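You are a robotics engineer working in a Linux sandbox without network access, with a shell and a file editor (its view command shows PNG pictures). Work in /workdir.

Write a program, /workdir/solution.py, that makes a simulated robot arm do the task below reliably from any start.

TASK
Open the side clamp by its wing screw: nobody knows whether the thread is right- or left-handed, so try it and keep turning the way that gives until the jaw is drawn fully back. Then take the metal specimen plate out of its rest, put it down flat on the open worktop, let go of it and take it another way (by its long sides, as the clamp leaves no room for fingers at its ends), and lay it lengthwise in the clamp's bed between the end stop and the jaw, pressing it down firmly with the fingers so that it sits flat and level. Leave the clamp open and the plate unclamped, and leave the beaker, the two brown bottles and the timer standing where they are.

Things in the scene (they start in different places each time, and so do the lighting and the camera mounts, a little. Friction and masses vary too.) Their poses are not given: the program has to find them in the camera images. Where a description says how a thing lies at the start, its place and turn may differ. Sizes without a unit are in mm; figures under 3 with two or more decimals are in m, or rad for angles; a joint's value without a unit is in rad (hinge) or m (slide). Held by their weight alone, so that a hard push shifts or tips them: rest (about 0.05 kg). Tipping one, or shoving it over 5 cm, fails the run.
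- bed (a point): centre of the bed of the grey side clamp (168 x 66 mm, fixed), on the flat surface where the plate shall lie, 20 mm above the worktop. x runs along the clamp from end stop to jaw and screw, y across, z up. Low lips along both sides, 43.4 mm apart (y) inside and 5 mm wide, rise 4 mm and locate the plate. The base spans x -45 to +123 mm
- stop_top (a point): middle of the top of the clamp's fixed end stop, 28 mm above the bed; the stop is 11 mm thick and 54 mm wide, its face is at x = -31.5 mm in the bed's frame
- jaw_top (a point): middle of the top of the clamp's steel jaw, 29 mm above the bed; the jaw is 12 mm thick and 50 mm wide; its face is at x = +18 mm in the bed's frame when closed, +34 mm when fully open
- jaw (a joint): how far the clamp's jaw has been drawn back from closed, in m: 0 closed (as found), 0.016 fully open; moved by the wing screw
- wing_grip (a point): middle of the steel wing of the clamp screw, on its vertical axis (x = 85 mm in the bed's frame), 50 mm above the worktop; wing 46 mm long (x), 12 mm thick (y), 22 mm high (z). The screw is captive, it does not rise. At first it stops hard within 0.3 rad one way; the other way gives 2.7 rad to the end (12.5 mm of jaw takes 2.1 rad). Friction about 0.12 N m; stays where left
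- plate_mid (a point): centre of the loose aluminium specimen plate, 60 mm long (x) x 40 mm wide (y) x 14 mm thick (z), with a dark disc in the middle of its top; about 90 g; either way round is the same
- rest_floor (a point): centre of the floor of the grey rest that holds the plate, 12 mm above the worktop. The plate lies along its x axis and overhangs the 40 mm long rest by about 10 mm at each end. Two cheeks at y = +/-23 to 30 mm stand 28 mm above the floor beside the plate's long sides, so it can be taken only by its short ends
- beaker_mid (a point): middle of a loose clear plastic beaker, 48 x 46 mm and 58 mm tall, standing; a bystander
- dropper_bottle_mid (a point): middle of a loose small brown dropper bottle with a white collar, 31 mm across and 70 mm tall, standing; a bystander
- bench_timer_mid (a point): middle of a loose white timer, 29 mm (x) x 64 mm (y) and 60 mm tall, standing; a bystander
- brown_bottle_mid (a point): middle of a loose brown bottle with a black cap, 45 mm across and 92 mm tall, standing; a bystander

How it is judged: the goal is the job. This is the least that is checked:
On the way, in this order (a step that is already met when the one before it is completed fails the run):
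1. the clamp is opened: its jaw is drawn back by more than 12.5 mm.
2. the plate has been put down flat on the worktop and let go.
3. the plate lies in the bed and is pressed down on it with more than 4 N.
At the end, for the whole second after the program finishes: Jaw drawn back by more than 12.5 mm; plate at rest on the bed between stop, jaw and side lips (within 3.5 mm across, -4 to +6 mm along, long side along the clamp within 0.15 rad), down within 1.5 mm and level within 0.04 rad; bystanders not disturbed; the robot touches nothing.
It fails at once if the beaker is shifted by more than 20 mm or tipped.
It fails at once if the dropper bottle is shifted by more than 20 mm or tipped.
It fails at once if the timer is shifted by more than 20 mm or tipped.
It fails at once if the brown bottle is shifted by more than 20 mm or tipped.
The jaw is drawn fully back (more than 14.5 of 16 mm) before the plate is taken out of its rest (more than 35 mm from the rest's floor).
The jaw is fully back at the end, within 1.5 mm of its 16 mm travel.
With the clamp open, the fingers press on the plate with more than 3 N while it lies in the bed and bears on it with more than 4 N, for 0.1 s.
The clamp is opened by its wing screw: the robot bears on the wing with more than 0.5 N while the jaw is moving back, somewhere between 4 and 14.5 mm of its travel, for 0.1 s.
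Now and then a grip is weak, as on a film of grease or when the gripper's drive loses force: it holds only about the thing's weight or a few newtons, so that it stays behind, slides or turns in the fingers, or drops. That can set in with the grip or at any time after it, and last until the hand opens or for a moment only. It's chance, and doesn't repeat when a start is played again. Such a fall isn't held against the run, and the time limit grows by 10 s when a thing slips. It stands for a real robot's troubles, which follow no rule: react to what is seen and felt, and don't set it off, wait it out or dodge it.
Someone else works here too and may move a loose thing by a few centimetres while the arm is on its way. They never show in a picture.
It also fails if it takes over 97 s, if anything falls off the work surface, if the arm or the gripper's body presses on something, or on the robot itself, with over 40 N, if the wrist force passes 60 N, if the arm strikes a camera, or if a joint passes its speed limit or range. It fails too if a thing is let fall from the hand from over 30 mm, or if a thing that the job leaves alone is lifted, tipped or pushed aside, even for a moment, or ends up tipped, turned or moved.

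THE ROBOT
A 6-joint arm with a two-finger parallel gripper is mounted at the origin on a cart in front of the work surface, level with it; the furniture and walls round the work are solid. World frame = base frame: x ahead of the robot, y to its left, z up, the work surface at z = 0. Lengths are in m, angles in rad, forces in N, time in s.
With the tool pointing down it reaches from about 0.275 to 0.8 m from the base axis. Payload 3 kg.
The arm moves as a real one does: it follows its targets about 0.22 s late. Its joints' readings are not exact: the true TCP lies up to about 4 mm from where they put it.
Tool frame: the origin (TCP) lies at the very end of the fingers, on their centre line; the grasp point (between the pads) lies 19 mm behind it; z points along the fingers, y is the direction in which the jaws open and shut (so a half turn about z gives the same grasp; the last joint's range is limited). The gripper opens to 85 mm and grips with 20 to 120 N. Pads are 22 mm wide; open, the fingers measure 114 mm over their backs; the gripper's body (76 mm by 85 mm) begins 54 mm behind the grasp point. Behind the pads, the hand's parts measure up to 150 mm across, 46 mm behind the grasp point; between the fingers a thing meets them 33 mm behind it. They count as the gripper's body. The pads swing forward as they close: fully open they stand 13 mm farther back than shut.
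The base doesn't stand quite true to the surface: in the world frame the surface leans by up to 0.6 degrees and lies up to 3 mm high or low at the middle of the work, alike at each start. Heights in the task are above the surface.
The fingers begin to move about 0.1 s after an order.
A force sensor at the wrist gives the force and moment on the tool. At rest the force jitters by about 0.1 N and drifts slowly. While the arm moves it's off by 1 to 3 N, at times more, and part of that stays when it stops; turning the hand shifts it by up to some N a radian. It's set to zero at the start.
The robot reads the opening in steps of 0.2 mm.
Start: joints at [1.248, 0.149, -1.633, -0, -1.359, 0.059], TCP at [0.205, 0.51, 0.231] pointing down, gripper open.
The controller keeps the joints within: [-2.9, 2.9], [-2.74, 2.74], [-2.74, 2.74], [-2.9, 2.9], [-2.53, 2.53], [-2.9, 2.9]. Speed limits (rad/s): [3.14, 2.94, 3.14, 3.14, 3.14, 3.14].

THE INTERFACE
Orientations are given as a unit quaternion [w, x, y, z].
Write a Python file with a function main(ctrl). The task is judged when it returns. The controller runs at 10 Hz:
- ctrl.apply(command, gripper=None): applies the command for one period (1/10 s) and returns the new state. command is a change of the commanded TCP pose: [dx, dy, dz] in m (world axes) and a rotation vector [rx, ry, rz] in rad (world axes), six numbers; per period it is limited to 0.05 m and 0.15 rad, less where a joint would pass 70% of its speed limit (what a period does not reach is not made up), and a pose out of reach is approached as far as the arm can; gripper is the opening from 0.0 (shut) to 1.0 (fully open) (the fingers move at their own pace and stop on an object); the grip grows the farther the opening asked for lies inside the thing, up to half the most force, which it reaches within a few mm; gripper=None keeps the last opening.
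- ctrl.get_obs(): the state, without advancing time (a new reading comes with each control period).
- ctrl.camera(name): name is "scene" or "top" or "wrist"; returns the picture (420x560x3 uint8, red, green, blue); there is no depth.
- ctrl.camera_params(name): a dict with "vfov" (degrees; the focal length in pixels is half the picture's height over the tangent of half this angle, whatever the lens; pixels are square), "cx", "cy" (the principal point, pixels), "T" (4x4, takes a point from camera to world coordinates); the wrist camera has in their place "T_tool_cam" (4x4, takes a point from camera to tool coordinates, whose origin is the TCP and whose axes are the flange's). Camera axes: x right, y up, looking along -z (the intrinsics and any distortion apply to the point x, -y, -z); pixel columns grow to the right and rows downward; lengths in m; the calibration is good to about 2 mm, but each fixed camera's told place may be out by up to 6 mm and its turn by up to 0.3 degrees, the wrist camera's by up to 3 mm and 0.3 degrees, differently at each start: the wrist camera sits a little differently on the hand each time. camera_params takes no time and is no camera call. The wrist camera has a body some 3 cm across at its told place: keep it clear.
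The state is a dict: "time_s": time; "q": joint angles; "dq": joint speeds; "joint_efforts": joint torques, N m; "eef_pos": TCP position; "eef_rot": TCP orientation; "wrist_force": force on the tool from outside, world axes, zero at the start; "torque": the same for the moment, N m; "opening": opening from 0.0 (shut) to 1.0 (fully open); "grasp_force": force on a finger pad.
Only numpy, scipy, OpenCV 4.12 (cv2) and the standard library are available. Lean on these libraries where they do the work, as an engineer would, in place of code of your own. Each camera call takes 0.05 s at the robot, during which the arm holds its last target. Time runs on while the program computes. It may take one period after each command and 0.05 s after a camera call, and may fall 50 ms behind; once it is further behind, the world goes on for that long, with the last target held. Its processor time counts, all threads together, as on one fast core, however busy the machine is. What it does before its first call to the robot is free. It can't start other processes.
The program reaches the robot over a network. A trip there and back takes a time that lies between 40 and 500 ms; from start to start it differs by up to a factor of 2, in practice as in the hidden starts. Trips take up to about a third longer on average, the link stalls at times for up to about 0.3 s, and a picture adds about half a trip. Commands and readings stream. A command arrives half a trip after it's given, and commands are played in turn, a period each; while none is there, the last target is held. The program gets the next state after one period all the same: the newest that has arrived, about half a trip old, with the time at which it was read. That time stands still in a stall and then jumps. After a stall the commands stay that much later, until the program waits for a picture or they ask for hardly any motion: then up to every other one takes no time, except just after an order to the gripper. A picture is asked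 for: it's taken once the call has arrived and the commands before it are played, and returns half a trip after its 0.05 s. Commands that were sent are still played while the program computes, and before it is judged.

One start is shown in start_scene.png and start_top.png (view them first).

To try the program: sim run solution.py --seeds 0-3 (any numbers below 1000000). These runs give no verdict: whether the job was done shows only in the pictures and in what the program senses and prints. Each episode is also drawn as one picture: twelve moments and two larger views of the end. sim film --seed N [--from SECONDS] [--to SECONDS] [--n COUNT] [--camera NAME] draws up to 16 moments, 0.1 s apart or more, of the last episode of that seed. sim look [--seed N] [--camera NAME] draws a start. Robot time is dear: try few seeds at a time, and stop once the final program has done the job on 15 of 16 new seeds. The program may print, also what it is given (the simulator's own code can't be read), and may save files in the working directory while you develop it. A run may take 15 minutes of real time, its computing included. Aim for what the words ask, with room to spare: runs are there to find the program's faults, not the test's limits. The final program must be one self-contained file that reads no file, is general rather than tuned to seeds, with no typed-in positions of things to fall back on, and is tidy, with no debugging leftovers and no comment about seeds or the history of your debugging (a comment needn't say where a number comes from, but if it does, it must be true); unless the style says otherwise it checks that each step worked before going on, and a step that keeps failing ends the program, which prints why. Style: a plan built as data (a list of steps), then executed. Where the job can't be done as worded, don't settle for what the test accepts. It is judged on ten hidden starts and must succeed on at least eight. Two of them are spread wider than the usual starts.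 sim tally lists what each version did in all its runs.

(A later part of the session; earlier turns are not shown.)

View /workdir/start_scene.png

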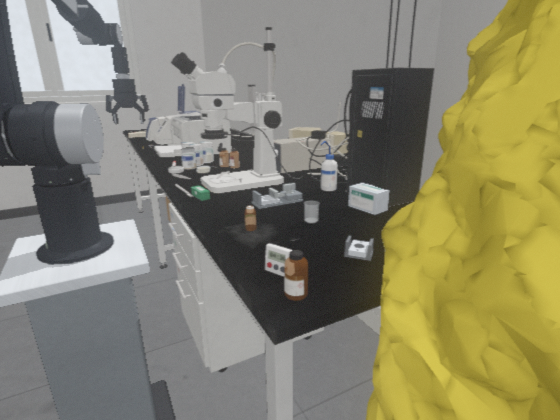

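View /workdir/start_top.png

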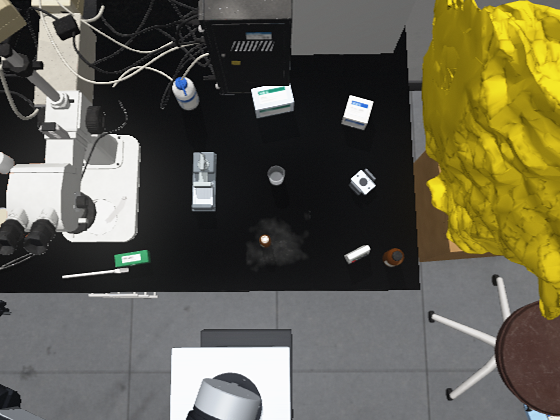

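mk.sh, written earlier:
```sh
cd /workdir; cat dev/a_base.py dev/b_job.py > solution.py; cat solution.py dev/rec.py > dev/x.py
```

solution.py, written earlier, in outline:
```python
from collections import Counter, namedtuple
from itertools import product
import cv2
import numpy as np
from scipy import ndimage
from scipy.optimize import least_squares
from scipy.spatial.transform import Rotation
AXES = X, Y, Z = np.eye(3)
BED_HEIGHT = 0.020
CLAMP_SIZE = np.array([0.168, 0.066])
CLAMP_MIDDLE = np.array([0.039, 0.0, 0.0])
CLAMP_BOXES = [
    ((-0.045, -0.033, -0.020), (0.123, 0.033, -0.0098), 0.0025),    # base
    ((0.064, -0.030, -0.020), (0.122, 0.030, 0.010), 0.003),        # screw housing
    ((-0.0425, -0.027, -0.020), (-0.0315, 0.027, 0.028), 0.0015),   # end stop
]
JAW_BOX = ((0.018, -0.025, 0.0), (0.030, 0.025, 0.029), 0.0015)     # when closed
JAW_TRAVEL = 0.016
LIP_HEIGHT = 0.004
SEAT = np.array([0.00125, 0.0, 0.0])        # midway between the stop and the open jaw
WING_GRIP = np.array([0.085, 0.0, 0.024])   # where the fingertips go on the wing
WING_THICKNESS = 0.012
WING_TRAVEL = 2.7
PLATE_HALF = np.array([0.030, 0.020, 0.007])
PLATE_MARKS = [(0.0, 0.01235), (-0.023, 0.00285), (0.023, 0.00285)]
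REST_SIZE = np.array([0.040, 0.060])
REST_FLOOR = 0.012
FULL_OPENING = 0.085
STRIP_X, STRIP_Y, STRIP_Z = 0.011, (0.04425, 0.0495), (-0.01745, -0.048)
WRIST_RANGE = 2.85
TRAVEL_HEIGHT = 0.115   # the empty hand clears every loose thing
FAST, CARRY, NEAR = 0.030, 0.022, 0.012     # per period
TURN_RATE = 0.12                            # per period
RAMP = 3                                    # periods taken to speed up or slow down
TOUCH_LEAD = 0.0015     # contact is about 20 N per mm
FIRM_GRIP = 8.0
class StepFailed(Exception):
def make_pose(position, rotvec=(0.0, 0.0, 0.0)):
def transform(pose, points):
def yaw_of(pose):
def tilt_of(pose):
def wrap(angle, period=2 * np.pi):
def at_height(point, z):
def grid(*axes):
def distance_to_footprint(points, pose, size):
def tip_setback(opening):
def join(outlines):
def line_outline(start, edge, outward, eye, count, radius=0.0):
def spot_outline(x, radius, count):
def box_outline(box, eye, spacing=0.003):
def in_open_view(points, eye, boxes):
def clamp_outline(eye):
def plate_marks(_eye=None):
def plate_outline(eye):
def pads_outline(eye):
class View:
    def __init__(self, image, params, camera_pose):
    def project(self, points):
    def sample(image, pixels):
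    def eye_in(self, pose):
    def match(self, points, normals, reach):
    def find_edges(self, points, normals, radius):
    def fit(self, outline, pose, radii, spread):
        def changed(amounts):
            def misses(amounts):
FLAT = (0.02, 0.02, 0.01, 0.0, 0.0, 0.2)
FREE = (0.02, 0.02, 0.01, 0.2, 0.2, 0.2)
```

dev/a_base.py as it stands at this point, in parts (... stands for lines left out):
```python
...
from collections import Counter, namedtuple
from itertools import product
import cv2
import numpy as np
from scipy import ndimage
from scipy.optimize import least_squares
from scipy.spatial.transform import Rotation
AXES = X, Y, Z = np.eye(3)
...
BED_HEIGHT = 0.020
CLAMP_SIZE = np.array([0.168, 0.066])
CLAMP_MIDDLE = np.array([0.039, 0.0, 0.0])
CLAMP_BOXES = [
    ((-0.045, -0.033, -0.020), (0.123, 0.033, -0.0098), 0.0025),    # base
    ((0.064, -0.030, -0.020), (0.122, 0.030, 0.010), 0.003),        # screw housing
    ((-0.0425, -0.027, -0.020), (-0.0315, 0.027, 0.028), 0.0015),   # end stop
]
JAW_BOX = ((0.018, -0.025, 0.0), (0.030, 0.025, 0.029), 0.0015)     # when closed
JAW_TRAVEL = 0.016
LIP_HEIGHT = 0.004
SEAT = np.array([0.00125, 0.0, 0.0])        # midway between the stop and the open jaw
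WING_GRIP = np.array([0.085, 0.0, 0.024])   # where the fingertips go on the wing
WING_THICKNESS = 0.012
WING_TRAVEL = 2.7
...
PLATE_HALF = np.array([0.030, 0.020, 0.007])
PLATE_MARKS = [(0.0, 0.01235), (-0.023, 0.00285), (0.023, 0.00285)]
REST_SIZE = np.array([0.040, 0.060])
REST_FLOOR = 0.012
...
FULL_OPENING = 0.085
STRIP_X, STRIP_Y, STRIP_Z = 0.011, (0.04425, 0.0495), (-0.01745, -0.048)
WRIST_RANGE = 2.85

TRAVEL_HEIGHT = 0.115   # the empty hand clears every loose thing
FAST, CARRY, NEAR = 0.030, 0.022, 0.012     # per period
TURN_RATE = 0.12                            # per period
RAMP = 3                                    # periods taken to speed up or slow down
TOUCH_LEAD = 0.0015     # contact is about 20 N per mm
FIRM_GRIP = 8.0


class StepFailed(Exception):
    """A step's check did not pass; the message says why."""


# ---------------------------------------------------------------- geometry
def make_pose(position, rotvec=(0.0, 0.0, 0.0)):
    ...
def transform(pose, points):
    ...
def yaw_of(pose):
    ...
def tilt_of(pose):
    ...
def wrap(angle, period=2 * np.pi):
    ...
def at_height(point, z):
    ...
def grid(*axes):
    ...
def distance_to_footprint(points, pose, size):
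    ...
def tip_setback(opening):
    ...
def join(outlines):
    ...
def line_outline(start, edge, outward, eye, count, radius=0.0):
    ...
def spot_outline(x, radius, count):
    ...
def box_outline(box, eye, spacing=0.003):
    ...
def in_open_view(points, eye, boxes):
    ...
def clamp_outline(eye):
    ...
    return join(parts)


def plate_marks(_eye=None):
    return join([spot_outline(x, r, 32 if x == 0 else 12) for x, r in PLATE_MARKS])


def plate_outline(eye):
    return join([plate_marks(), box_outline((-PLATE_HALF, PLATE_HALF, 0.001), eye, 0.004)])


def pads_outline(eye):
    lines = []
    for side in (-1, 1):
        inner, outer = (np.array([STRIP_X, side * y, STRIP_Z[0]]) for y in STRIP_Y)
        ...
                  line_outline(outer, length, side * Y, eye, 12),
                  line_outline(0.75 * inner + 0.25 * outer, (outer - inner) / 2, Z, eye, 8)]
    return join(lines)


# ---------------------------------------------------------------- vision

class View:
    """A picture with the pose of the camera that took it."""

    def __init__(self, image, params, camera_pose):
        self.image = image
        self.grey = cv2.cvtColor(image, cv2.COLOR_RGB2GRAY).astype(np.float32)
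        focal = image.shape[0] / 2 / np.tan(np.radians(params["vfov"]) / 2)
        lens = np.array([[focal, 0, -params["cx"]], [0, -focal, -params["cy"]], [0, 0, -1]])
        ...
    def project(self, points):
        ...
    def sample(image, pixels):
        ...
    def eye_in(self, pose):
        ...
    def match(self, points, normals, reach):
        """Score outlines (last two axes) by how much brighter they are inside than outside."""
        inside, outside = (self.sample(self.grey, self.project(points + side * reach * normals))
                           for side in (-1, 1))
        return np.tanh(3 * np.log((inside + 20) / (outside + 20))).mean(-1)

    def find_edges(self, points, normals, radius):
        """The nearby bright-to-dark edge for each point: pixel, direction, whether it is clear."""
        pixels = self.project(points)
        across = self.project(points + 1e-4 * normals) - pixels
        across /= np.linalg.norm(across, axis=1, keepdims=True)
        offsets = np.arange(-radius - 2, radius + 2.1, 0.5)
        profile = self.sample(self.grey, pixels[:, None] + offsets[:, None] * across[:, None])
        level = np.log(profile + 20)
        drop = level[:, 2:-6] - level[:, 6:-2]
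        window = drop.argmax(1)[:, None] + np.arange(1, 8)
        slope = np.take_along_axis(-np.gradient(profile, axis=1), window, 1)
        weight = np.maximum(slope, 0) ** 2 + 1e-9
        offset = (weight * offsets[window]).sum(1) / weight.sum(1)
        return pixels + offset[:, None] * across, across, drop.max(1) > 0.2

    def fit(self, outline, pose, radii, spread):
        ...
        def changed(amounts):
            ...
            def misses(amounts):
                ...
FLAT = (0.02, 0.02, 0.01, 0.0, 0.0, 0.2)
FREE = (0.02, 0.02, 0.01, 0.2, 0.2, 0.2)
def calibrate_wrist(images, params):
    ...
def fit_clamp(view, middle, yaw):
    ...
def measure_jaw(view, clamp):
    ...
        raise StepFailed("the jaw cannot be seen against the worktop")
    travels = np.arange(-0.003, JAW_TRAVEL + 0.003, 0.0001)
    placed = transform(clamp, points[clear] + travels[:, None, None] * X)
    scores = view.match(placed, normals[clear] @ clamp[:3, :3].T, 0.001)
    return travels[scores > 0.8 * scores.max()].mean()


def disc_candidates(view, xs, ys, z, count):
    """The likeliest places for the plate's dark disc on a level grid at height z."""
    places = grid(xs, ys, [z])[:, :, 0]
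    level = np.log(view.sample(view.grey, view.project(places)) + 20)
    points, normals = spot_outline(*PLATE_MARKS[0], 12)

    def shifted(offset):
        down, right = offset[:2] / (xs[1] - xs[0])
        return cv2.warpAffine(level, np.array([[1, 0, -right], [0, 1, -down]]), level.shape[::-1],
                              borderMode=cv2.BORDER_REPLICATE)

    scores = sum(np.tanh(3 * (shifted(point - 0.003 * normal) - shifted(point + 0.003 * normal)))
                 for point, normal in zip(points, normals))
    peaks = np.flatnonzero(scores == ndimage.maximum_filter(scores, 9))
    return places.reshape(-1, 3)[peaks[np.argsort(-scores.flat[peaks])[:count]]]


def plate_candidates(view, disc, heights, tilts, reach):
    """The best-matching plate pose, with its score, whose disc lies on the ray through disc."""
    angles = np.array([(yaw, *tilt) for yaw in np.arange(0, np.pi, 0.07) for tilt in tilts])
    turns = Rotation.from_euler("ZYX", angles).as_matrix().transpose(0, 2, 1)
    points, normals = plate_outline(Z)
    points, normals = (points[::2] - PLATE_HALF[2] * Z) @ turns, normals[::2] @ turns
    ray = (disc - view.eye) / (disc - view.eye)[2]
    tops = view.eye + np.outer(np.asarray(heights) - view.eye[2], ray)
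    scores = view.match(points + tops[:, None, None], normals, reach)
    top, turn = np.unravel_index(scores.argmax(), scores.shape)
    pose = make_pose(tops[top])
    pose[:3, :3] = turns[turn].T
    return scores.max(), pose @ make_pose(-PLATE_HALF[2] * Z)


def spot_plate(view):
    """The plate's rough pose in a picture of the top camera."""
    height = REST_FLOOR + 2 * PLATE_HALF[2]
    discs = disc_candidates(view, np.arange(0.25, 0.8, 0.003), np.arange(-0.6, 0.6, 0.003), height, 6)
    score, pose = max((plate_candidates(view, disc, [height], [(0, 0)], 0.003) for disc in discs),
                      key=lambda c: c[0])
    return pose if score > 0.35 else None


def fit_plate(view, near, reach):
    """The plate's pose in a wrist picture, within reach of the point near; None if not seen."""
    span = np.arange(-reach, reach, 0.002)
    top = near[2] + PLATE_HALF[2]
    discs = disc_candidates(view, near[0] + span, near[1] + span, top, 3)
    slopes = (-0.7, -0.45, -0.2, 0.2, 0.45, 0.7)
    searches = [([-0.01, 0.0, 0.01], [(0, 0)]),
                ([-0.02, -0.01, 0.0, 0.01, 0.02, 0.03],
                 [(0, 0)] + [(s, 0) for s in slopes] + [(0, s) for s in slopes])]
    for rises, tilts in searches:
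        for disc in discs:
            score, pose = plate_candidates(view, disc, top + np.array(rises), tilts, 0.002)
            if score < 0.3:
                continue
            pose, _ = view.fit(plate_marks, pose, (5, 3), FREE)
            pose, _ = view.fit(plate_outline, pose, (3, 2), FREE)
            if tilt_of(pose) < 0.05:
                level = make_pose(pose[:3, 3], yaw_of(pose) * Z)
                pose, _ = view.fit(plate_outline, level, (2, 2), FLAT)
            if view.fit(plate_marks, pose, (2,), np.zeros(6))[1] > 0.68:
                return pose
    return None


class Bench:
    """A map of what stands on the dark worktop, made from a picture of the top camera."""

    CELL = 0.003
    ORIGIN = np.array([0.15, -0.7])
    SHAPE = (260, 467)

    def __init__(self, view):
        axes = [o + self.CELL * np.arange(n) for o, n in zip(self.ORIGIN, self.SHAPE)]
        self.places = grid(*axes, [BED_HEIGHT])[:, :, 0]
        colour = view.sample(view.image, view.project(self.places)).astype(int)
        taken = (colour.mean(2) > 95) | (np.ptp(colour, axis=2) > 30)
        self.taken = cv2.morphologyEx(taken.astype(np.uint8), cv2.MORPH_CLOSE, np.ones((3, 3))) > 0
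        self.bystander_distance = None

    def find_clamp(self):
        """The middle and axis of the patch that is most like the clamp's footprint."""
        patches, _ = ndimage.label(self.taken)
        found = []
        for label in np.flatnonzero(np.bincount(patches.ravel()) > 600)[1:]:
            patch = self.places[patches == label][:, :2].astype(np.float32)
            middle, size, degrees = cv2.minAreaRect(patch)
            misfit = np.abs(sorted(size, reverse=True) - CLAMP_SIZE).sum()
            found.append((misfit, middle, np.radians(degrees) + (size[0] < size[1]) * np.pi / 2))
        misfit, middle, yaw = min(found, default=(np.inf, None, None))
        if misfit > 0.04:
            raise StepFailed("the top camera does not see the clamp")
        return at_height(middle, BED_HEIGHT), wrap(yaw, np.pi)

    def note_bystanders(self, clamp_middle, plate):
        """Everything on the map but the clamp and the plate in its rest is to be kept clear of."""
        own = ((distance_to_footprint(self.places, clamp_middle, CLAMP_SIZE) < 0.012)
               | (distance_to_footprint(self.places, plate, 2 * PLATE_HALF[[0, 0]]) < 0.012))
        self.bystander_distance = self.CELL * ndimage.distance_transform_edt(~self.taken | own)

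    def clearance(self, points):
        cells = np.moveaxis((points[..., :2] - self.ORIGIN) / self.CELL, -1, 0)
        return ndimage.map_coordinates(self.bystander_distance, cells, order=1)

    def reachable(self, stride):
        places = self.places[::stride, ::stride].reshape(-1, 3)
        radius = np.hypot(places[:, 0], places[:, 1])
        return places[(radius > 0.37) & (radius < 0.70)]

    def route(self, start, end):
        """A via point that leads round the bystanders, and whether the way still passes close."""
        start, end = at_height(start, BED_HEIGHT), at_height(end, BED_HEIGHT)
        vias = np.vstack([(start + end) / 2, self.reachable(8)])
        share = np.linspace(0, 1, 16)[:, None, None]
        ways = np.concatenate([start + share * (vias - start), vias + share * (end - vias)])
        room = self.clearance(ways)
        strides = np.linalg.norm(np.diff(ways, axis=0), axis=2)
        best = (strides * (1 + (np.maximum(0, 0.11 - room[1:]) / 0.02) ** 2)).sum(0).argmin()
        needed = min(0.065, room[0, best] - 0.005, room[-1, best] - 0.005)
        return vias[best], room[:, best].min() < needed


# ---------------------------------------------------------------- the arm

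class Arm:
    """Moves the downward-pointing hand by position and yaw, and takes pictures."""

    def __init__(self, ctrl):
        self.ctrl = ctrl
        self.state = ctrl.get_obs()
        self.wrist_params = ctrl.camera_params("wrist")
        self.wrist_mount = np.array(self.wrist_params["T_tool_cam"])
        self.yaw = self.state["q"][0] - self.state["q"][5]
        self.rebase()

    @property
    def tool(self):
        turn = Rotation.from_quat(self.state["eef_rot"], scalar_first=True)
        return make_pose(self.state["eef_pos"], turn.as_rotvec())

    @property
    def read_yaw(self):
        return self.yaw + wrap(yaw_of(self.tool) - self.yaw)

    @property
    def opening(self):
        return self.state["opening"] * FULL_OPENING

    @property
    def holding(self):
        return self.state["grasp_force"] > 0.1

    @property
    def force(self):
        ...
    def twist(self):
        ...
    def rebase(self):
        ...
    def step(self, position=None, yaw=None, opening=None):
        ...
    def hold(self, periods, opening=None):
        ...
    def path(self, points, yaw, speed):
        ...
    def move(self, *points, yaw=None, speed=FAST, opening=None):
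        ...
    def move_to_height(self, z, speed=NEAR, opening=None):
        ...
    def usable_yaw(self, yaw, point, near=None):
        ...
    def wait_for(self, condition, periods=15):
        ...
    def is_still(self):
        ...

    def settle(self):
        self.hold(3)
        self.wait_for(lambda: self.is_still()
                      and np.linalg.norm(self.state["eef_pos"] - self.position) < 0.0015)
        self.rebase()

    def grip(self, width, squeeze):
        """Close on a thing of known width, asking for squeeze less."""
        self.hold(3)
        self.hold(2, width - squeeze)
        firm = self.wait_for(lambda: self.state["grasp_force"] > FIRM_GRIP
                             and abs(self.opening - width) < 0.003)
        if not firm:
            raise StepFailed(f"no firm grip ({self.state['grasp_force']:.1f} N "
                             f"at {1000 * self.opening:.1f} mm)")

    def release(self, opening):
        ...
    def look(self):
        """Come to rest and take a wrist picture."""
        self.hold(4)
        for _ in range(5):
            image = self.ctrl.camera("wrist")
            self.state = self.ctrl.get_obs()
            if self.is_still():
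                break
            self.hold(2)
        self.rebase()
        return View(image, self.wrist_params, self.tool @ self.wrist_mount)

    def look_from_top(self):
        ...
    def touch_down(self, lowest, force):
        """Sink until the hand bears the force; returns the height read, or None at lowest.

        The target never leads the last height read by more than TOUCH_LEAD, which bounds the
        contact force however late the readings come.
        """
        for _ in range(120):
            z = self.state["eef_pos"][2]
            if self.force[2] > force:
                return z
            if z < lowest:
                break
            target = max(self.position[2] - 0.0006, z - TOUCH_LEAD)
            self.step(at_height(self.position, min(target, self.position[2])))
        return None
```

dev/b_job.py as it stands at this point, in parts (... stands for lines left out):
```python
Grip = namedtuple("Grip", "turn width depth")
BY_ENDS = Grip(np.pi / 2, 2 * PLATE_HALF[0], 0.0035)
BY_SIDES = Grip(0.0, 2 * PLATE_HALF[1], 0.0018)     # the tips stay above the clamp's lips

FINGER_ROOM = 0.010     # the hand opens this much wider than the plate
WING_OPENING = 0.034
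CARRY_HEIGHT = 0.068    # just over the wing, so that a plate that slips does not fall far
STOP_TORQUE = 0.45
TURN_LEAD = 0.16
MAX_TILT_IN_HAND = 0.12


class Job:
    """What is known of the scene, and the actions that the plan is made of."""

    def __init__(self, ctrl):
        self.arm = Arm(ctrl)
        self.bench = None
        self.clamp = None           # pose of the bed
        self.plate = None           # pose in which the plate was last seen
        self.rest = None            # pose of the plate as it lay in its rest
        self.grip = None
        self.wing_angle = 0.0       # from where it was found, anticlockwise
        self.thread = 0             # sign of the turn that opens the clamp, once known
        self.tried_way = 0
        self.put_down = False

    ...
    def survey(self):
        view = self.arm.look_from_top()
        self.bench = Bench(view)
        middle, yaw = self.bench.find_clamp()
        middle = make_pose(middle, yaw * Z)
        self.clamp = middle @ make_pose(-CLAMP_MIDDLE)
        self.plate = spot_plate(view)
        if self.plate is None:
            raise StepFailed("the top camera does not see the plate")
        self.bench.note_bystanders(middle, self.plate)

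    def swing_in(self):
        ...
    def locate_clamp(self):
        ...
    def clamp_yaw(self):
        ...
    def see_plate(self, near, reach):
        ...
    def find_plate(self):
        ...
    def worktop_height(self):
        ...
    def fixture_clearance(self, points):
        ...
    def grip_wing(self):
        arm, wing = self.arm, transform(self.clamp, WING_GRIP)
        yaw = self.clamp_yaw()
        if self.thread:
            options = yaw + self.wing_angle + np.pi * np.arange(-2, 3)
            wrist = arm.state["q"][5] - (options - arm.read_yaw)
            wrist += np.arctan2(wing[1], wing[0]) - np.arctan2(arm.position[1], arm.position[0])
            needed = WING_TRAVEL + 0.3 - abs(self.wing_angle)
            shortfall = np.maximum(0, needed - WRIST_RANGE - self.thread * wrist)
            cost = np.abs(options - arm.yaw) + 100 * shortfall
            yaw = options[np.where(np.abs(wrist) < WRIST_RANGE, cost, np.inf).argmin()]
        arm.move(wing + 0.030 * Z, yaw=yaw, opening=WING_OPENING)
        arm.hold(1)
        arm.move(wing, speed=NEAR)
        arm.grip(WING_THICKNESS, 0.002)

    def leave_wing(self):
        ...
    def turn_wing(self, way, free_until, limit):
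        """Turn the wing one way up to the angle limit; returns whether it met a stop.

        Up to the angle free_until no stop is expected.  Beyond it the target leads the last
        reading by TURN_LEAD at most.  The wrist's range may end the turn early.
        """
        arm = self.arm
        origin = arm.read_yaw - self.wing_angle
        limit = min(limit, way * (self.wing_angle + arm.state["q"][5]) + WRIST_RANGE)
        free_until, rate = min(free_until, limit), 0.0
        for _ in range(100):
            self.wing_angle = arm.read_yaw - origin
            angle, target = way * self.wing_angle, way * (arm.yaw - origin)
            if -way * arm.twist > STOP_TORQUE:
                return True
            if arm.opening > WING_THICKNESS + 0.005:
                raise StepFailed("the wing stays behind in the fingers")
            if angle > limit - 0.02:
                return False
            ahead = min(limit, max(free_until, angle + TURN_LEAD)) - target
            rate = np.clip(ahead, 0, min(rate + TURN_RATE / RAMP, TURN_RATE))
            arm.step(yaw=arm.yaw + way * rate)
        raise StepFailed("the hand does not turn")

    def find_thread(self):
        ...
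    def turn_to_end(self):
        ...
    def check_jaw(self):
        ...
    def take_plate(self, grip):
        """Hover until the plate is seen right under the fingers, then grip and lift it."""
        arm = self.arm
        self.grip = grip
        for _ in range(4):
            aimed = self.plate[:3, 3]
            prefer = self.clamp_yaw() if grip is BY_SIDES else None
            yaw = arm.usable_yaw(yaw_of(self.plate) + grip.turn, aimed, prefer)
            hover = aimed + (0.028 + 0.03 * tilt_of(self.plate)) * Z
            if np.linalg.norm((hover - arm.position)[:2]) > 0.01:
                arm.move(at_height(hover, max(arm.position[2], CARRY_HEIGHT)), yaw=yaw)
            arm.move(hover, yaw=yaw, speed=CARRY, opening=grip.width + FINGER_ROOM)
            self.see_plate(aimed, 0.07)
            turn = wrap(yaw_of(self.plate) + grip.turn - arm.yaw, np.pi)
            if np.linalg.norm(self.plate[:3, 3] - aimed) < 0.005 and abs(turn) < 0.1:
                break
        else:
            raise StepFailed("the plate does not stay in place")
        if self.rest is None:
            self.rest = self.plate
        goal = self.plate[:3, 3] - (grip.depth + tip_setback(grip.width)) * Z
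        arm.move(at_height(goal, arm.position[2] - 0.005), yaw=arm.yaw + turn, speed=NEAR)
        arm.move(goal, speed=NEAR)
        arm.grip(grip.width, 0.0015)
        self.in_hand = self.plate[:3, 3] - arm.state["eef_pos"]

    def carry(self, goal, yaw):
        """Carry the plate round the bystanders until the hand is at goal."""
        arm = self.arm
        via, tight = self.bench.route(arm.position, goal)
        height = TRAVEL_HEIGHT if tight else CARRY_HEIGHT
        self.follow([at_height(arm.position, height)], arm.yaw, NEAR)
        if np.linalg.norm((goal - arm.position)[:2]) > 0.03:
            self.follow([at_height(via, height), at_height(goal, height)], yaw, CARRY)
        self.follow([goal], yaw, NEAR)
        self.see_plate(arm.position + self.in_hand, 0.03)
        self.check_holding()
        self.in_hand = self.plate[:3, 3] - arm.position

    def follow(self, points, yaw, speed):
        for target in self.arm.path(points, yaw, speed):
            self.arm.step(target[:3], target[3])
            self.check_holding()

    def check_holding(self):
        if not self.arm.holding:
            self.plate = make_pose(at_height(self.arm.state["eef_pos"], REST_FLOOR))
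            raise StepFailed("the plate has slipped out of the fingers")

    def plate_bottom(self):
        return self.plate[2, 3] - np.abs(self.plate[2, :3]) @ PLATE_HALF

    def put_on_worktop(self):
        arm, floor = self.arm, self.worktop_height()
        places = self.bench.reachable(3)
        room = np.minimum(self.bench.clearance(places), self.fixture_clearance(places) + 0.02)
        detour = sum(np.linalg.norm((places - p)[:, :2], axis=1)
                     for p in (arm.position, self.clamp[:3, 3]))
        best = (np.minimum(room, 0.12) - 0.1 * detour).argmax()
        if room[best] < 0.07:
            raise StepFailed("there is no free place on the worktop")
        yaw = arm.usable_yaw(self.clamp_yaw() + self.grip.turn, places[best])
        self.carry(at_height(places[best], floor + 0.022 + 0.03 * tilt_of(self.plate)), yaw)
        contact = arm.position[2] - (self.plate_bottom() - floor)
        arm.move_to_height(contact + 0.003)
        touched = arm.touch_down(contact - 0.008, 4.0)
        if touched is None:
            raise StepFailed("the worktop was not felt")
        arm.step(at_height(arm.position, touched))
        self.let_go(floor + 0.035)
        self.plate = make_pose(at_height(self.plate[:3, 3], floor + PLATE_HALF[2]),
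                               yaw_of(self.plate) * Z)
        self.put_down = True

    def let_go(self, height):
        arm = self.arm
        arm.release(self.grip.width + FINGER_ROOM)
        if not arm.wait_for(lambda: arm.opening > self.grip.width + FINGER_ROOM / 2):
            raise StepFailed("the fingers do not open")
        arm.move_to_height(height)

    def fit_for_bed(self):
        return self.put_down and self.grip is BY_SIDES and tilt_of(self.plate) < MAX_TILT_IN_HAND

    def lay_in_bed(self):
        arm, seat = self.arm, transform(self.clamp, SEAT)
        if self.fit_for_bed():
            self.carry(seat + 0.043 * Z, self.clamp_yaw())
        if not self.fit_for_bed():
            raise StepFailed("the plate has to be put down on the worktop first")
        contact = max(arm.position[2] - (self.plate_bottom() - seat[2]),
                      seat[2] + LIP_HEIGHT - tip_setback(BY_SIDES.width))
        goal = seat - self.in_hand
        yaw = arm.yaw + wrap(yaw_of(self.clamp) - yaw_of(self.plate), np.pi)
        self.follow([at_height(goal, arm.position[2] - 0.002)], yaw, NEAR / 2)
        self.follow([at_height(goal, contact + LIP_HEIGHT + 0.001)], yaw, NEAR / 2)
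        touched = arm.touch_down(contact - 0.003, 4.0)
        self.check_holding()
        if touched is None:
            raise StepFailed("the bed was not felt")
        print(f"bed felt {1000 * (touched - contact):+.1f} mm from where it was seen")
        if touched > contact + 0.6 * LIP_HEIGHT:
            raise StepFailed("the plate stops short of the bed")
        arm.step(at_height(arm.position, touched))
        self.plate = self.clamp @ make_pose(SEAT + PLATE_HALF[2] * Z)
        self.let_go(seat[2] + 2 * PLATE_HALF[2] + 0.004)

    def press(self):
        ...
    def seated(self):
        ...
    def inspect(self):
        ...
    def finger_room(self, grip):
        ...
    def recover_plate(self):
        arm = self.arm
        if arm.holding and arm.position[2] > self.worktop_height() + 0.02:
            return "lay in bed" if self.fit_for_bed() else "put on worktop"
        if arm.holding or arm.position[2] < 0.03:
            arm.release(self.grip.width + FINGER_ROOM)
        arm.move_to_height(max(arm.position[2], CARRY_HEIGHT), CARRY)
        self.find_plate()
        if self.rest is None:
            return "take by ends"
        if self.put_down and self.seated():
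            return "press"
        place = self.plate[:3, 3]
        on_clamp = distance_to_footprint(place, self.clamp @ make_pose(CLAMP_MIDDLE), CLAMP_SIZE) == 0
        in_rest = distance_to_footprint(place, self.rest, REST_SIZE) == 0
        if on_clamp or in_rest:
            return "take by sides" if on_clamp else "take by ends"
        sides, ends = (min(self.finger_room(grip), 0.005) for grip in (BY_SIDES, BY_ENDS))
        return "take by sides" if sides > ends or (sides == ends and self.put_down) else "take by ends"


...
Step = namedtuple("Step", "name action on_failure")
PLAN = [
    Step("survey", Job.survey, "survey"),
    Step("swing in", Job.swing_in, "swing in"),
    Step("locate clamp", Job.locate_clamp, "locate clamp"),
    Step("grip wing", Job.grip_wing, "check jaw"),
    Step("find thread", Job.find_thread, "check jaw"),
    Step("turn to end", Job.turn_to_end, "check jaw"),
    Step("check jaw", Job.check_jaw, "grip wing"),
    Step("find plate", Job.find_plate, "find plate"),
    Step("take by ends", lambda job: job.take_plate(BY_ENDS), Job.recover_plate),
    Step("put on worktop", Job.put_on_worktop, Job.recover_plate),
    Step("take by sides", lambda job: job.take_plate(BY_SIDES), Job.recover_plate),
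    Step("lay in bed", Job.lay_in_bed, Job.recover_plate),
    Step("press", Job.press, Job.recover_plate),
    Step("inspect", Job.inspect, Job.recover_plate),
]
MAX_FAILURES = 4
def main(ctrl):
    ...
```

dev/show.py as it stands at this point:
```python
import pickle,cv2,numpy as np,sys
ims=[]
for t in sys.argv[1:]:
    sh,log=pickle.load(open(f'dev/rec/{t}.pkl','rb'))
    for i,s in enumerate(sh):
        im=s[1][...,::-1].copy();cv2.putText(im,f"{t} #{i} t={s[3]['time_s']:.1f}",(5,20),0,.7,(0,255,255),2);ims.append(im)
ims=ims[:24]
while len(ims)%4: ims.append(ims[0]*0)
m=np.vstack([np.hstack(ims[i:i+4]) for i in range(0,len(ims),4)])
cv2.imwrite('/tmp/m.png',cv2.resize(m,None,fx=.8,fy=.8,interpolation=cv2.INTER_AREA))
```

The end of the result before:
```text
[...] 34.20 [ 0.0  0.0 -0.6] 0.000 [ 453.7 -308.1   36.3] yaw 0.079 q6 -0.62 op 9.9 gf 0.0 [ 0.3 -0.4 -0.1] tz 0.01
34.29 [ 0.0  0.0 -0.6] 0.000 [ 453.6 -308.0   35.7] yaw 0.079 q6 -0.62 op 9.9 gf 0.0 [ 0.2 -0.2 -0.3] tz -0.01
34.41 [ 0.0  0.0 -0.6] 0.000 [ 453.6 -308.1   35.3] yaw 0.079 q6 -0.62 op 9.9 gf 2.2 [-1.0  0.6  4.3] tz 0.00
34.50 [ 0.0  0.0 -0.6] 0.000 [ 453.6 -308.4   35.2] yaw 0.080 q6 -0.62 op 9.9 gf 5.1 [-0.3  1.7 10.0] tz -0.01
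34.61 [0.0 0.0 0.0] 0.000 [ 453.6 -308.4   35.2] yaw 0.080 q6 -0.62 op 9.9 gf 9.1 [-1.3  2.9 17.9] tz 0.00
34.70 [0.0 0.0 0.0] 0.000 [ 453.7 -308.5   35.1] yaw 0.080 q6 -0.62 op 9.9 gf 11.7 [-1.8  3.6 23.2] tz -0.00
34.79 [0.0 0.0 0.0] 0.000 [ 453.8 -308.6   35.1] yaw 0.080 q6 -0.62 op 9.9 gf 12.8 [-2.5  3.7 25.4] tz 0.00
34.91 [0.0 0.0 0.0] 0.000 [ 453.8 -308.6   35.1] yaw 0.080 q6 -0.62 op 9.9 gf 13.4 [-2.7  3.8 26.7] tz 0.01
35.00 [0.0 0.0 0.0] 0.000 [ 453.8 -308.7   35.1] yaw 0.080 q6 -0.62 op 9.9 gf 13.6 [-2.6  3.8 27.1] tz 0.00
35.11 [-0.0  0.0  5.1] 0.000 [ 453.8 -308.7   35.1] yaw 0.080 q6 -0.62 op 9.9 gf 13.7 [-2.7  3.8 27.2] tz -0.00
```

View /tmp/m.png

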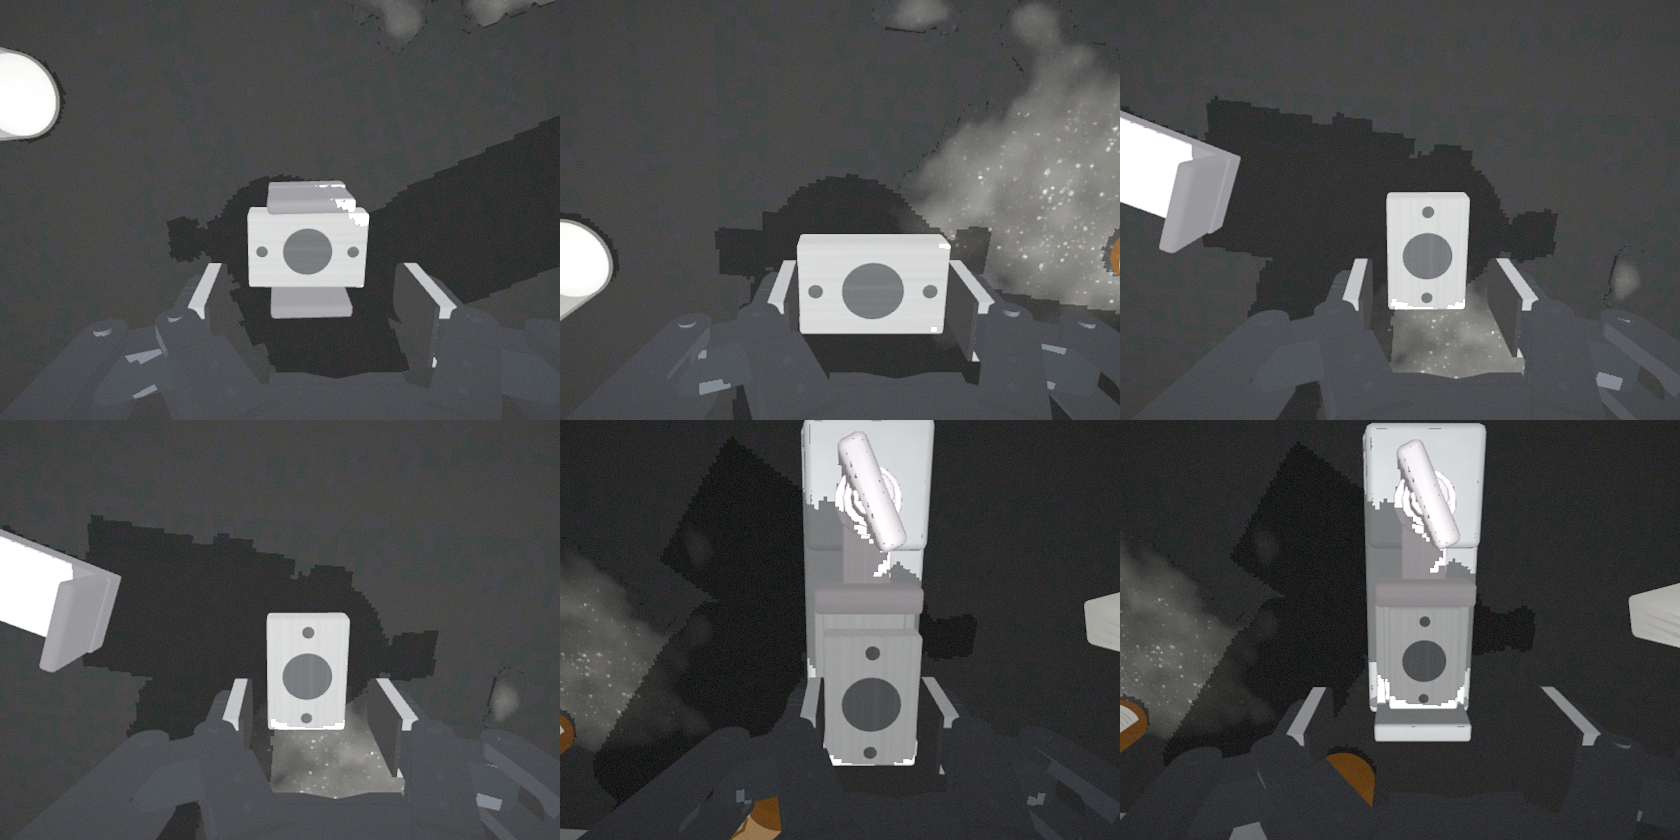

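```bash
cd /workdir; python3 - <<'E'
s=open('dev/a_base.py').read()
def rep(a,b):
    global s
    assert s.count(a)==1,(s.count(a),a); s=s.replace(a,b)
rep('''class View:
''','''def level(grey):
    """A brightness scale on which an edge counts alike in shadow and near overexposure."""
    return np.log(grey + 20) - 0.5 * np.log(290 - grey)


class View:
''')
rep("np.tanh(3 * np.log((inside + 20) / (outside + 20))).mean(-1)","np.tanh(2.5 * (level(inside) - level(outside))).mean(-1)")
rep('''        level = np.log(profile + 20)
        drop = level[:, 2:-6] - level[:, 6:-2]
''','''        drop = level(profile[:, 2:-6]) - level(profile[:, 6:-2])
''')
rep('''def plate_outline(eye):
    return join([plate_marks(), box_outline((-PLATE_HALF, PLATE_HALF, 0.001), eye, 0.004)])
''','''def plate_rim(eye):
    return box_outline((-PLATE_HALF, PLATE_HALF, 0.001), eye, 0.004)


def plate_outline(eye):
    return join([plate_marks(), plate_rim(eye)])
''')
a=s.index('def disc_candidates');b=s.index('def plate_candidates')
s=s[:a]+'''def likely_places(view, xs, ys, z, outlines, count):
    """Where on a level grid at height z any of the outlines matches best."""
    places = grid(xs, ys, [z])[:, :, 0]
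    plan_view = level(view.sample(view.grey, view.project(places)))

    def shifted(offset):
        down, right = offset[:2] / (xs[1] - xs[0])
        return cv2.warpAffine(plan_view, np.array([[1, 0, -right], [0, 1, -down]]),
                              plan_view.shape[::-1], borderMode=cv2.BORDER_REPLICATE)

    scores = np.max([sum(np.tanh(2.5 * (shifted(p - 0.003 * n) - shifted(p + 0.003 * n)))
                         for p, n in zip(*outline)) for outline in outlines], axis=0)
    peaks = np.flatnonzero(scores == ndimage.maximum_filter(scores, 9))
    return places.reshape(-1, 3)[peaks[np.argsort(-scores.flat[peaks])[:count]]]


def disc_outlines():
    return [spot_outline(*PLATE_MARKS[0], 12)]


def rim_outlines():
    points, normals = box_outline((-PLATE_HALF, PLATE_HALF, 0.001), Z, 0.009)
    turns = Rotation.from_rotvec(np.outer(np.linspace(0, np.pi, 24, endpoint=False), Z))
    return [(turn.apply(points), turn.apply(normals)) for turn in turns]


'''+s[b:]
a=s.index('def spot_plate');b=s.index('class Bench')
s=s[:a]+'''def spot_plate(view):
    """The plate's rough pose in a picture of the top camera."""
    top = REST_FLOOR + 2 * PLATE_HALF[2]
    xs, ys = np.arange(0.25, 0.8, 0.003), np.arange(-0.6, 0.6, 0.003)
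    score, pose = max((plate_candidates(view, place, [top], [(0, 0)], 0.003)
                       for place in likely_places(view, xs, ys, top, disc_outlines(), 6)),
                      key=lambda c: c[0])
    if score < 0.35:
        raise StepFailed("the top camera does not see the plate")
    return pose


def is_plate(view, pose):
    """Whether the marks are seen at pose or, where glare washes them out, at least the rim."""
    points, normals = plate_marks()
    glare = (view.sample(view.grey, view.project(transform(pose, points + 0.002 * normals))) > 238)
    marks, rim = (view.fit(part, pose, (2,), np.zeros(6))[1] for part in (plate_marks, plate_rim))
    return marks > 0.7 or (marks + glare.mean() > 0.7 and rim > 0.45)


def fit_plate(view, near, reach):
    """The plate's pose in a wrist picture, within reach of the point near; None if not seen."""
    span = np.arange(-reach, reach, 0.002)
    top = near[2] + PLATE_HALF[2]
    slopes = (-0.7, -0.45, -0.2, 0.2, 0.45, 0.7)
    lying_level = top + np.arange(-0.01, 0.011, 0.005), [(0, 0)]
    lying_anyhow = (top + np.arange(-0.02, 0.041, 0.01),
                    [(0, 0)] + [(s, 0) for s in slopes] + [(0, s) for s in slopes])
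    for outlines, lie in ((disc_outlines, lying_level), (rim_outlines, lying_level),
                          (disc_outlines, lying_anyhow), (rim_outlines, lying_anyhow)):
        for place in likely_places(view, near[0] + span, near[1] + span, top, outlines(), 3):
            score, pose = plate_candidates(view, place, *lie, 0.002)
            if score < 0.22:
                continue
            pose, _ = view.fit(plate_marks, pose, (4,), FLAT)
            pose, _ = view.fit(plate_outline, pose, (5, 3, 2), FREE)
            if tilt_of(pose) < 0.05:
                upright = make_pose(pose[:3, 3], yaw_of(pose) * Z)
                pose, _ = view.fit(plate_outline, upright, (2, 2), FLAT)
            if is_plate(view, pose):
                return pose
    return None


'''+s[b:]
rep('''    @property
    def holding(self):
        return self.state["grasp_force"] > 0.1

''','')
rep('''        self.hold(4)
        for _ in range(5):''','''        self.hold(6)
        for _ in range(5):''')
rep("TOUCH_LEAD = 0.0015 ","TOUCH_LEAD = 0.0012 ")
rep("for _ in range(120):","for _ in range(150):")
open('dev/a_base.py','w').write(s)

s=open('dev/b_job.py').read()
rep('''        if self.plate is None:
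            raise StepFailed("the top camera does not see the plate")
''','')
rep('''        self.grip = None
''','''        self.grip = None
        self.in_hand = None         # from the TCP to the plate's middle while it is carried
        self.first_picture = None
''')
rep("arm.grip(WING_THICKNESS, 0.002)","arm.grip(WING_THICKNESS)")
rep("arm.grip(grip.width, 0.0015)","arm.grip(grip.width)")
rep('''            rate = np.clip(ahead, 0, min(rate + TURN_RATE / RAMP, TURN_RATE))
            arm.step(yaw=arm.yaw + way * rate)
''','''            rate = np.clip(ahead, 0, min(rate + WING_RATE / RAMP, WING_RATE))
            load = arm.force - np.clip(arm.force, -4.0, 4.0)
            arm.step(arm.position + WING_YIELD * load, arm.yaw + way * rate)
''')
rep('''        reading by TURN_LEAD at most.  The wrist's range may end the turn early.
''','''        reading by TURN_LEAD at most.  The wrist's range may end the turn early.  The hand
        yields to the forces that come from gripping a little off the screw's axis.
''')
rep('''TURN_LEAD = 0.16
''','''TURN_LEAD = 0.12
WING_RATE = 0.08        # per period
WING_YIELD = 6e-6       # per period and newton
''')
rep("for _ in range(100):","for _ in range(150):")
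a=s.index('    def carry(self');b=s.index('    def plate_bottom')
s=s[:a]+'''    def carry(self, goal, yaw):
        """Carry the plate round the bystanders until the hand is at goal."""
        arm = self.arm
        via, tight = self.bench.route(arm.position, goal)
        height = TRAVEL_HEIGHT if tight else CARRY_HEIGHT
        self.follow([at_height(arm.position, height)], arm.yaw, NEAR)
        if np.linalg.norm((goal - arm.position)[:2]) > 0.03:
            self.follow([at_height(via, height), at_height(goal, height)], yaw, CARRY)
        self.follow([goal], yaw, NEAR)
        self.see_plate_in_hand()

    def follow(self, points, yaw, speed):
        for target in self.arm.path(points, yaw, speed):
            self.arm.step(target[:3], target[3])
            self.check_holding()

    def see_plate_in_hand(self):
        pose = fit_plate(self.arm.look(), self.arm.position + self.in_hand, 0.03)
        self.check_holding()
        if pose is None:
            raise StepFailed("the wrist camera does not see the plate in the hand")
        self.plate, self.in_hand = pose, pose[:3, 3] - self.arm.position

    def check_holding(self):
        if self.arm.state["grasp_force"] < 0.1:
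            self.plate = make_pose(at_height(self.arm.state["eef_pos"], REST_FLOOR))
            self.in_hand = None
            raise StepFailed("the plate has slipped out of the fingers")

'''+s[b:]
rep('''        arm.move_to_height(contact + 0.003)
        touched = arm.touch_down(contact - 0.008, 4.0)
''','''        self.follow([at_height(arm.position, contact + 0.005)], arm.yaw, NEAR / 2)
        touched = arm.touch_down(contact - 0.010, 4.0)
''')
rep('''        arm.release(self.grip.width + FINGER_ROOM)
        if not arm.wait_for''','''        arm.release(self.grip.width + FINGER_ROOM)
        self.in_hand = None
        if not arm.wait_for''')
a=s.index('    def lay_in_bed');b=s.index('        touched = arm.touch_down(contact - 0.003')
s=s[:a]+'''    def line_up(self, seat, gap):
        """Bring the plate square over its seat and gap above it; returns the height of contact."""
        arm = self.arm
        if not self.fit_for_bed():
            raise StepFailed("the plate has turned in the fingers")
        contact = max(arm.position[2] - (self.plate_bottom() - seat[2]),
                      seat[2] + LIP_HEIGHT - tip_setback(BY_SIDES.width))
        goal = seat - self.in_hand
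        yaw = arm.yaw + wrap(yaw_of(self.clamp) - yaw_of(self.plate), np.pi)
        self.follow([at_height(goal, arm.position[2] - 0.001)], yaw, NEAR / 4)
        self.follow([at_height(goal, contact + gap)], yaw, NEAR / 2)
        return contact

    def lay_in_bed(self):
        arm, seat = self.arm, transform(self.clamp, SEAT)
        if not self.fit_for_bed():
            raise StepFailed("the plate has to be put down on the worktop first")
        self.carry(seat + 0.043 * Z, self.clamp_yaw())
        self.line_up(seat, LIP_HEIGHT + 0.006)
        self.see_plate_in_hand()
        contact = self.line_up(seat, LIP_HEIGHT + 0.002)
'''+s[b:]
rep('''        if arm.holding and arm.position[2] > self.worktop_height() + 0.02:
            return "lay in bed" if self.fit_for_bed() else "put on worktop"
        if arm.holding or arm.position[2] < 0.03:
            arm.release(self.grip.width + FINGER_ROOM)
''','''        if self.in_hand is not None:
            return "lay in bed" if self.fit_for_bed() else "put on worktop"
        if arm.state["grasp_force"] > 0 and arm.opening > self.grip.width / 2:
            arm.release(self.grip.width + FINGER_ROOM)
''')
open('dev/b_job.py','w').write(s)
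s=open('dev/a_base.py').read()
rep('''    def grip(self, width, squeeze):
        """Close on a thing of known width, asking for squeeze less."""
        self.hold(3)
        self.hold(2, width - squeeze)''','''    def grip(self, width):
        """Close on a thing of known width."""
        self.hold(4)
        self.hold(2, width - SQUEEZE)''')
rep("FIRM_GRIP = 8.0\n","SQUEEZE = 0.0015        # asking for this much less than a thing's width grips with about 30 N\nFIRM_GRIP = 8.0\n")
open('dev/a_base.py','w').write(s)
E
sh dev/mk.sh
cat > dev/t2.py <<'E'
import sys,pickle,time;sys.path.insert(0,'.')
from solution import *
cv2.setNumThreads(1)
np.set_printoptions(precision=1,suppress=True,linewidth=200,floatmode='fixed')
def tool(o): return make_pose(o['eef_pos'],Rotation.from_quat(o['eef_rot'],scalar_first=True).as_rotvec())
def load(t):
    sh,log=pickle.load(open(f'dev/rec/{t}.pkl','rb'));wp=sh[1][2]
    C=calibrate_wrist([sh[1][1],sh[2][1]],wp);return sh,log,wp,C
if __name__=='__main__':
  for t,idx in(('52592',(6,7,9)),('56672',range(5,12))):
    sh,log,wp,C=load(t)
    for i in idx:
        s=sh[i];near=at_height(s[3]['eef_pos'],min(.019,s[3]['eef_pos'][2]) if s[3]['grasp_force']==0 else s[3]['eef_pos'][2]+.002);out=[]
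        for g in(1,1.15,1.3,1.6,2.2):
            v=View(np.clip(s[1]*float(g),0,255).astype('u1'),wp,tool(s[3])@C);t0=time.process_time();p=fit_plate(v,near,.07)
            out.append('None' if p is None else f'{p[:3,3]*1e3} {wrap(yaw_of(p),np.pi):.3f} {tilt_of(p):.2f} {time.process_time()-t0:.1f}s')
        print(t,i,' | '.join(out))
E
OMP_NUM_THREADS=1 python3 dev/t2.py
```

```text
52592 6 [ 565.7 -318.4   21.2] -0.625 0.00 0.1s | None | [ 565.9 -318.1   22.4] -0.627 0.00 0.2s | [ 565.9 -318.0   23.0] -0.627 0.00 0.2s | [ 565.9 -317.9   23.4] -0.629 0.00 0.2s
52592 7 [ 565.6 -318.1   20.7] -0.630 0.00 0.1s | [ 565.5 -318.0   21.1] -0.626 0.00 0.4s | None | None | [ 565.8 -317.7   21.8] -0.629 0.00 0.3s
52592 9 [ 565.8 -319.0   21.4] -0.628 0.00 0.1s | [ 565.8 -318.8   22.3] -0.628 0.00 0.1s | None | None | [ 566.3 -317.8   27.3] -0.634 0.05 0.7s
56672 5 [552.1  34.8  21.3] -0.336 0.00 0.1s | [552.1  34.8  21.4] -0.335 0.00 0.1s | [552.1  34.7  22.1] -0.335 0.00 0.1s | None | [552.0  34.1  23.8] -0.337 0.00 0.3s
56672 6 [551.6  34.2  21.0] -0.338 0.00 0.1s | [551.6  34.2  21.0] -0.339 0.00 0.1s | [551.6  34.2  21.0] -0.338 0.00 0.1s | [551.6  34.2  21.2] -0.337 0.00 0.1s | [551.6  33.9  22.0] -0.337 0.00 1.1s
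56672 7 [519.0 -97.1  31.9] 0.079 0.00 0.1s | [519.0 -97.1  31.9] 0.079 0.00 0.1s | [518.9 -97.2  32.0] 0.079 0.00 0.1s | [518.9 -97.1  32.1] 0.079 0.00 0.1s | [519.0 -97.3  32.4] 0.079 0.00 0.5s
56672 8 [519.3 -97.3   9.4] 0.082 0.00 0.1s | [519.3 -97.3   9.5] 0.082 0.00 0.1s | [519.3 -97.3   9.6] 0.082 0.00 0.1s | [519.4 -97.2  10.1] 0.082 0.00 0.1s | [519.6 -97.2  10.7] 0.082 0.00 0.5s
56672 9 [519.2 -97.3   9.4] 0.080 0.00 0.1s | [519.2 -97.3   9.5] 0.080 0.00 0.1s | [519.2 -97.3   9.5] 0.080 0.00 0.1s | [519.3 -97.3   9.8] 0.079 0.00 0.1s | [519.6 -97.1  10.6] 0.078 0.00 0.5s
56672 10 [ 453.1 -307.6   66.4] 0.081 0.00 0.1s | [ 453.1 -307.6   66.5] 0.081 0.00 0.1s | [ 453.1 -307.6   66.5] 0.081 0.00 0.1s | [ 453.2 -307.6   66.7] 0.081 0.00 0.1s | [ 452.8 -307.7   66.0] 0.080 0.00 0.1s
56672 11 [ 453.0 -308.4   28.7] 0.081 0.00 0.1s | [ 453.1 -308.4   29.0] 0.081 0.00 0.1s | [ 453.1 -308.4   29.3] 0.081 0.00 0.1s | [ 450.0 -309.2   22.1] 0.076 0.10 0.1s | [ 450.9 -308.9   24.6] 0.076 0.08 0.1s
```

```bash
cd /workdir; python3 - <<'E'
s=open('dev/a_base.py').read()
def rep(a,b):
    global s
    assert s.count(a)==1,(s.count(a),a); s=s.replace(a,b)
rep('''def plate_outline(eye):
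''','''def plate_ends(eye):
    """The parts of the rim that stick out of the rest."""
    points, normals = plate_rim(eye)
    outer = np.abs(points[:, 0]) > REST_SIZE[0] / 2 + 0.002
    return points[outer], normals[outer]


def plate_outline(eye):
''')
rep('''at least the rim."""''','''at least the ends."""''')
rep('''    glare = (view.sample(view.grey, view.project(transform(pose, points + 0.002 * normals))) > 238)
    marks, rim = (view.fit(part, pose, (2,), np.zeros(6))[1] for part in (plate_marks, plate_rim))
    return marks > 0.7 or (marks + glare.mean() > 0.7 and rim > 0.45)''','''    glare = view.sample(view.grey, view.project(transform(pose, points + 0.002 * normals))) > 225
    marks, ends = (view.fit(part, pose, (2,), np.zeros(6))[1] for part in (plate_marks, plate_ends))
    return marks > 0.7 or (marks + glare.mean() > 0.7 and ends > 0.6)''')
open('dev/a_base.py','w').write(s)
E
sh dev/mk.sh; OMP_NUM_THREADS=1 python3 dev/t2.py | head -4; sim run dev/x.py --seeds 4-7
```

```text
52592 6 [ 565.7 -318.4   21.2] -0.625 0.00 0.1s | [ 565.8 -318.3   21.8] -0.621 0.07 0.1s | [ 565.9 -318.1   22.4] -0.627 0.00 0.3s | [ 565.9 -318.0   23.0] -0.627 0.00 0.2s | [ 565.9 -317.9   23.4] -0.629 0.00 0.3s
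52592 7 [ 565.6 -318.1   20.7] -0.630 0.00 0.1s | [ 565.5 -318.0   21.1] -0.626 0.00 0.5s | None | None | [ 565.8 -317.7   21.8] -0.629 0.00 0.5s
52592 9 [ 565.8 -319.0   21.4] -0.628 0.00 0.1s | [ 565.8 -318.8   22.3] -0.628 0.00 0.1s | None | [ 565.9 -318.6   24.4] -0.629 0.09 0.1s | [ 566.3 -317.8   27.3] -0.634 0.05 0.9s
56672 5 [552.1  34.8  21.3] -0.336 0.00 0.1s | [552.1  34.8  21.4] -0.335 0.00 0.1s | [552.1  34.7  22.1] -0.335 0.00 0.1s | [552.0  34.5  22.6] -0.336 0.05 0.1s | [552.0  34.1  23.8] -0.337 0.00 0.4s
seed 4: ran (59.66 s, 1.65 s of it while the program computed)
  peaks (forces smoothed over 0.04 s; joint_speed as a share of its limit): {'wrist_N': 44.1, 'joint_speed': 0.35}
  printed:
      0.0 s  survey: done
      3.0 s  swing in: done
      3.9 s  locate clamp: done
      5.9 s  grip wing: done
      7.5 s  find thread: done
     11.2 s  turn to end: done
    jaw drawn back 16.8 mm
     13.3 s  check jaw: done
     15.8 s  find plate: done
     18.7 s  take by ends: done
     25.1 s  put on worktop: done
     29.0 s  take by sides: done
    bed felt -0.5 mm from where it was seen
     38.3 s  lay in bed: done
    pressed with 17 N, top +1.3 mm from its seated height
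     42.2 s  press: done
    plate in the bed's frame (mm): [1.3 0.9 1.9]
     43.7 s  inspect: failed, the plate is not seated in the bed
     49.1 s  take by sides: done
     52.6 s  lay in bed: failed, the wrist camera does not see the plate in the hand
     54.5 s  lay in bed: failed, the wrist camera does not see the plate in the hand
     56.2 s  lay in bed: failed, the wrist camera does not see the plate in the hand
     58.0 s  lay in bed: failed, the wrist camera does not see the plate in the hand
    giving up: 'lay in bed' keeps failing
    tag 66792
seed 5: stopped at 117.01 s: out of time (117.01 s, 0.96 s of it while the program computed)
  peaks (forces smoothed over 0.04 s; joint_speed as a share of its limit): {'wrist_N': 29.01, 'joint_speed': 0.35}
  printed:
      0.0 s  survey: done
      3.9 s  swing in: done
      4.7 s  locate clamp: done
      6.8 s  grip wing: done
      8.7 s  find thread: done
     12.7 s  turn to end: done
    jaw drawn back 15.0 mm
     14.9 s  check jaw: done
     17.9 s  find plate: done
     20.9 s  take by ends: done
     28.7 s  put on worktop: done
     32.7 s  take by sides: done
    bed felt -1.4 mm from where it was seen
     43.2 s  lay in bed: done
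    pressed with 17 N, top +0.8 mm from its seated height
     46.9 s  press: done
    plate in the bed's frame (mm): [-3.3 -1.8 -7.4]
     48.4 s  inspect: failed, the plate is not seated in the bed
     54.0 s  take by sides: done
     57.5 s  lay in bed: failed, the plate has turned in the fingers
     63.9 s  put on worktop: done
     66.6 s  take by sides: done
    bed felt +0.9 mm from where it was seen
     75.5 s  lay in bed: done
    pressed with 17 N, top +0.8 mm from its seated height
     79.3 s  press: done
    plate in the bed's frame (mm): [-2.4 -1.1 -7.5]
     80.9 s  inspect: failed, the plate is not seated in the bed
     87.9 s  take by sides: done
     91.4 s  lay in bed: failed, the plate has turned in the fingers
     98.0 s  put on worktop: done
    100.9 s  take by sides: done
    bed felt +1.2 mm from where it was seen
    109.2 s  lay in bed: done
    pressed with 18 N, top +0.8 mm from its seated height
    114.9 s  press: done
    plate in the bed's frame (mm): [-2.3 -0.9 -7.3]
    116.5 s  inspect: failed, the plate is not seated in the bed
    tag 52881
seed 6: ran (61.93 s, 1.74 s of it while the program computed)
  peaks (forces smoothed over 0.04 s; joint_speed as a share of its limit): {'wrist_N': 20.4, 'joint_speed': 0.35}
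  printed:
      0.0 s  survey: done
      2.8 s  swing in: done
      4.1 s  locate clamp: done
      6.3 s  grip wing: done
      8.1 s  find thread: done
     12.1 s  turn to end: done
    jaw drawn back 16.8 mm
     14.2 s  check jaw: done
     17.0 s  find plate: done
     19.9 s  take by ends: done
     27.0 s  put on worktop: done
     31.0 s  take by sides: done
    bed felt +0.6 mm from where it was seen
     40.1 s  lay in bed: done
    pressed with 20 N, top +0.8 mm from its seated height
     43.4 s  press: done
    plate in the bed's frame (mm): [0.5 0.8 0.5]
     44.9 s  inspect: failed, the plate is not seated in the bed
     50.4 s  take by sides: done
     54.1 s  lay in bed: failed, the wrist camera does not see the plate in the hand
     56.6 s  lay in bed: failed, the wrist camera does not see the plate in the hand
     58.4 s  lay in bed: failed, the wrist camera does not see the plate in the hand
     60.2 s  lay in bed: failed, the wrist camera does not see the plate in the hand
    giving up: 'lay in bed' keeps failing
    tag 94870
seed 7: ran (45.02 s, 0.22 s of it while the program computed)
  peaks (forces smoothed over 0.04 s; joint_speed as a share of its limit): {'wrist_N': 19.04, 'joint_speed': 0.35}
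  printed:
      0.0 s  survey: done
      3.5 s  swing in: done
      4.6 s  locate clamp: done
      6.6 s  grip wing: done
      8.2 s  find thread: done
     12.1 s  turn to end: done
    jaw drawn back 16.3 mm
     14.3 s  check jaw: done
     16.8 s  find plate: done
     19.7 s  take by ends: done
     26.1 s  put on worktop: done
     29.9 s  take by sides: done
    bed felt +1.2 mm from where it was seen
     38.5 s  lay in bed: done
    pressed with 19 N, top +0.6 mm from its seated height
     41.9 s  press: done
    plate in the bed's frame (mm): [ 0.7 -0.6  0.9]
     43.6 s  inspect: done
    job done
    tag 68777
seed 4 drawn, picture: /workdir/pics/film_9_4.png
seed 5 drawn, picture: /workdir/pics/film_9_5.png
seed 6 drawn, picture: /workdir/pics/film_9_6.png
seed 7 drawn, picture: /workdir/pics/film_9_7.png
4 run
```

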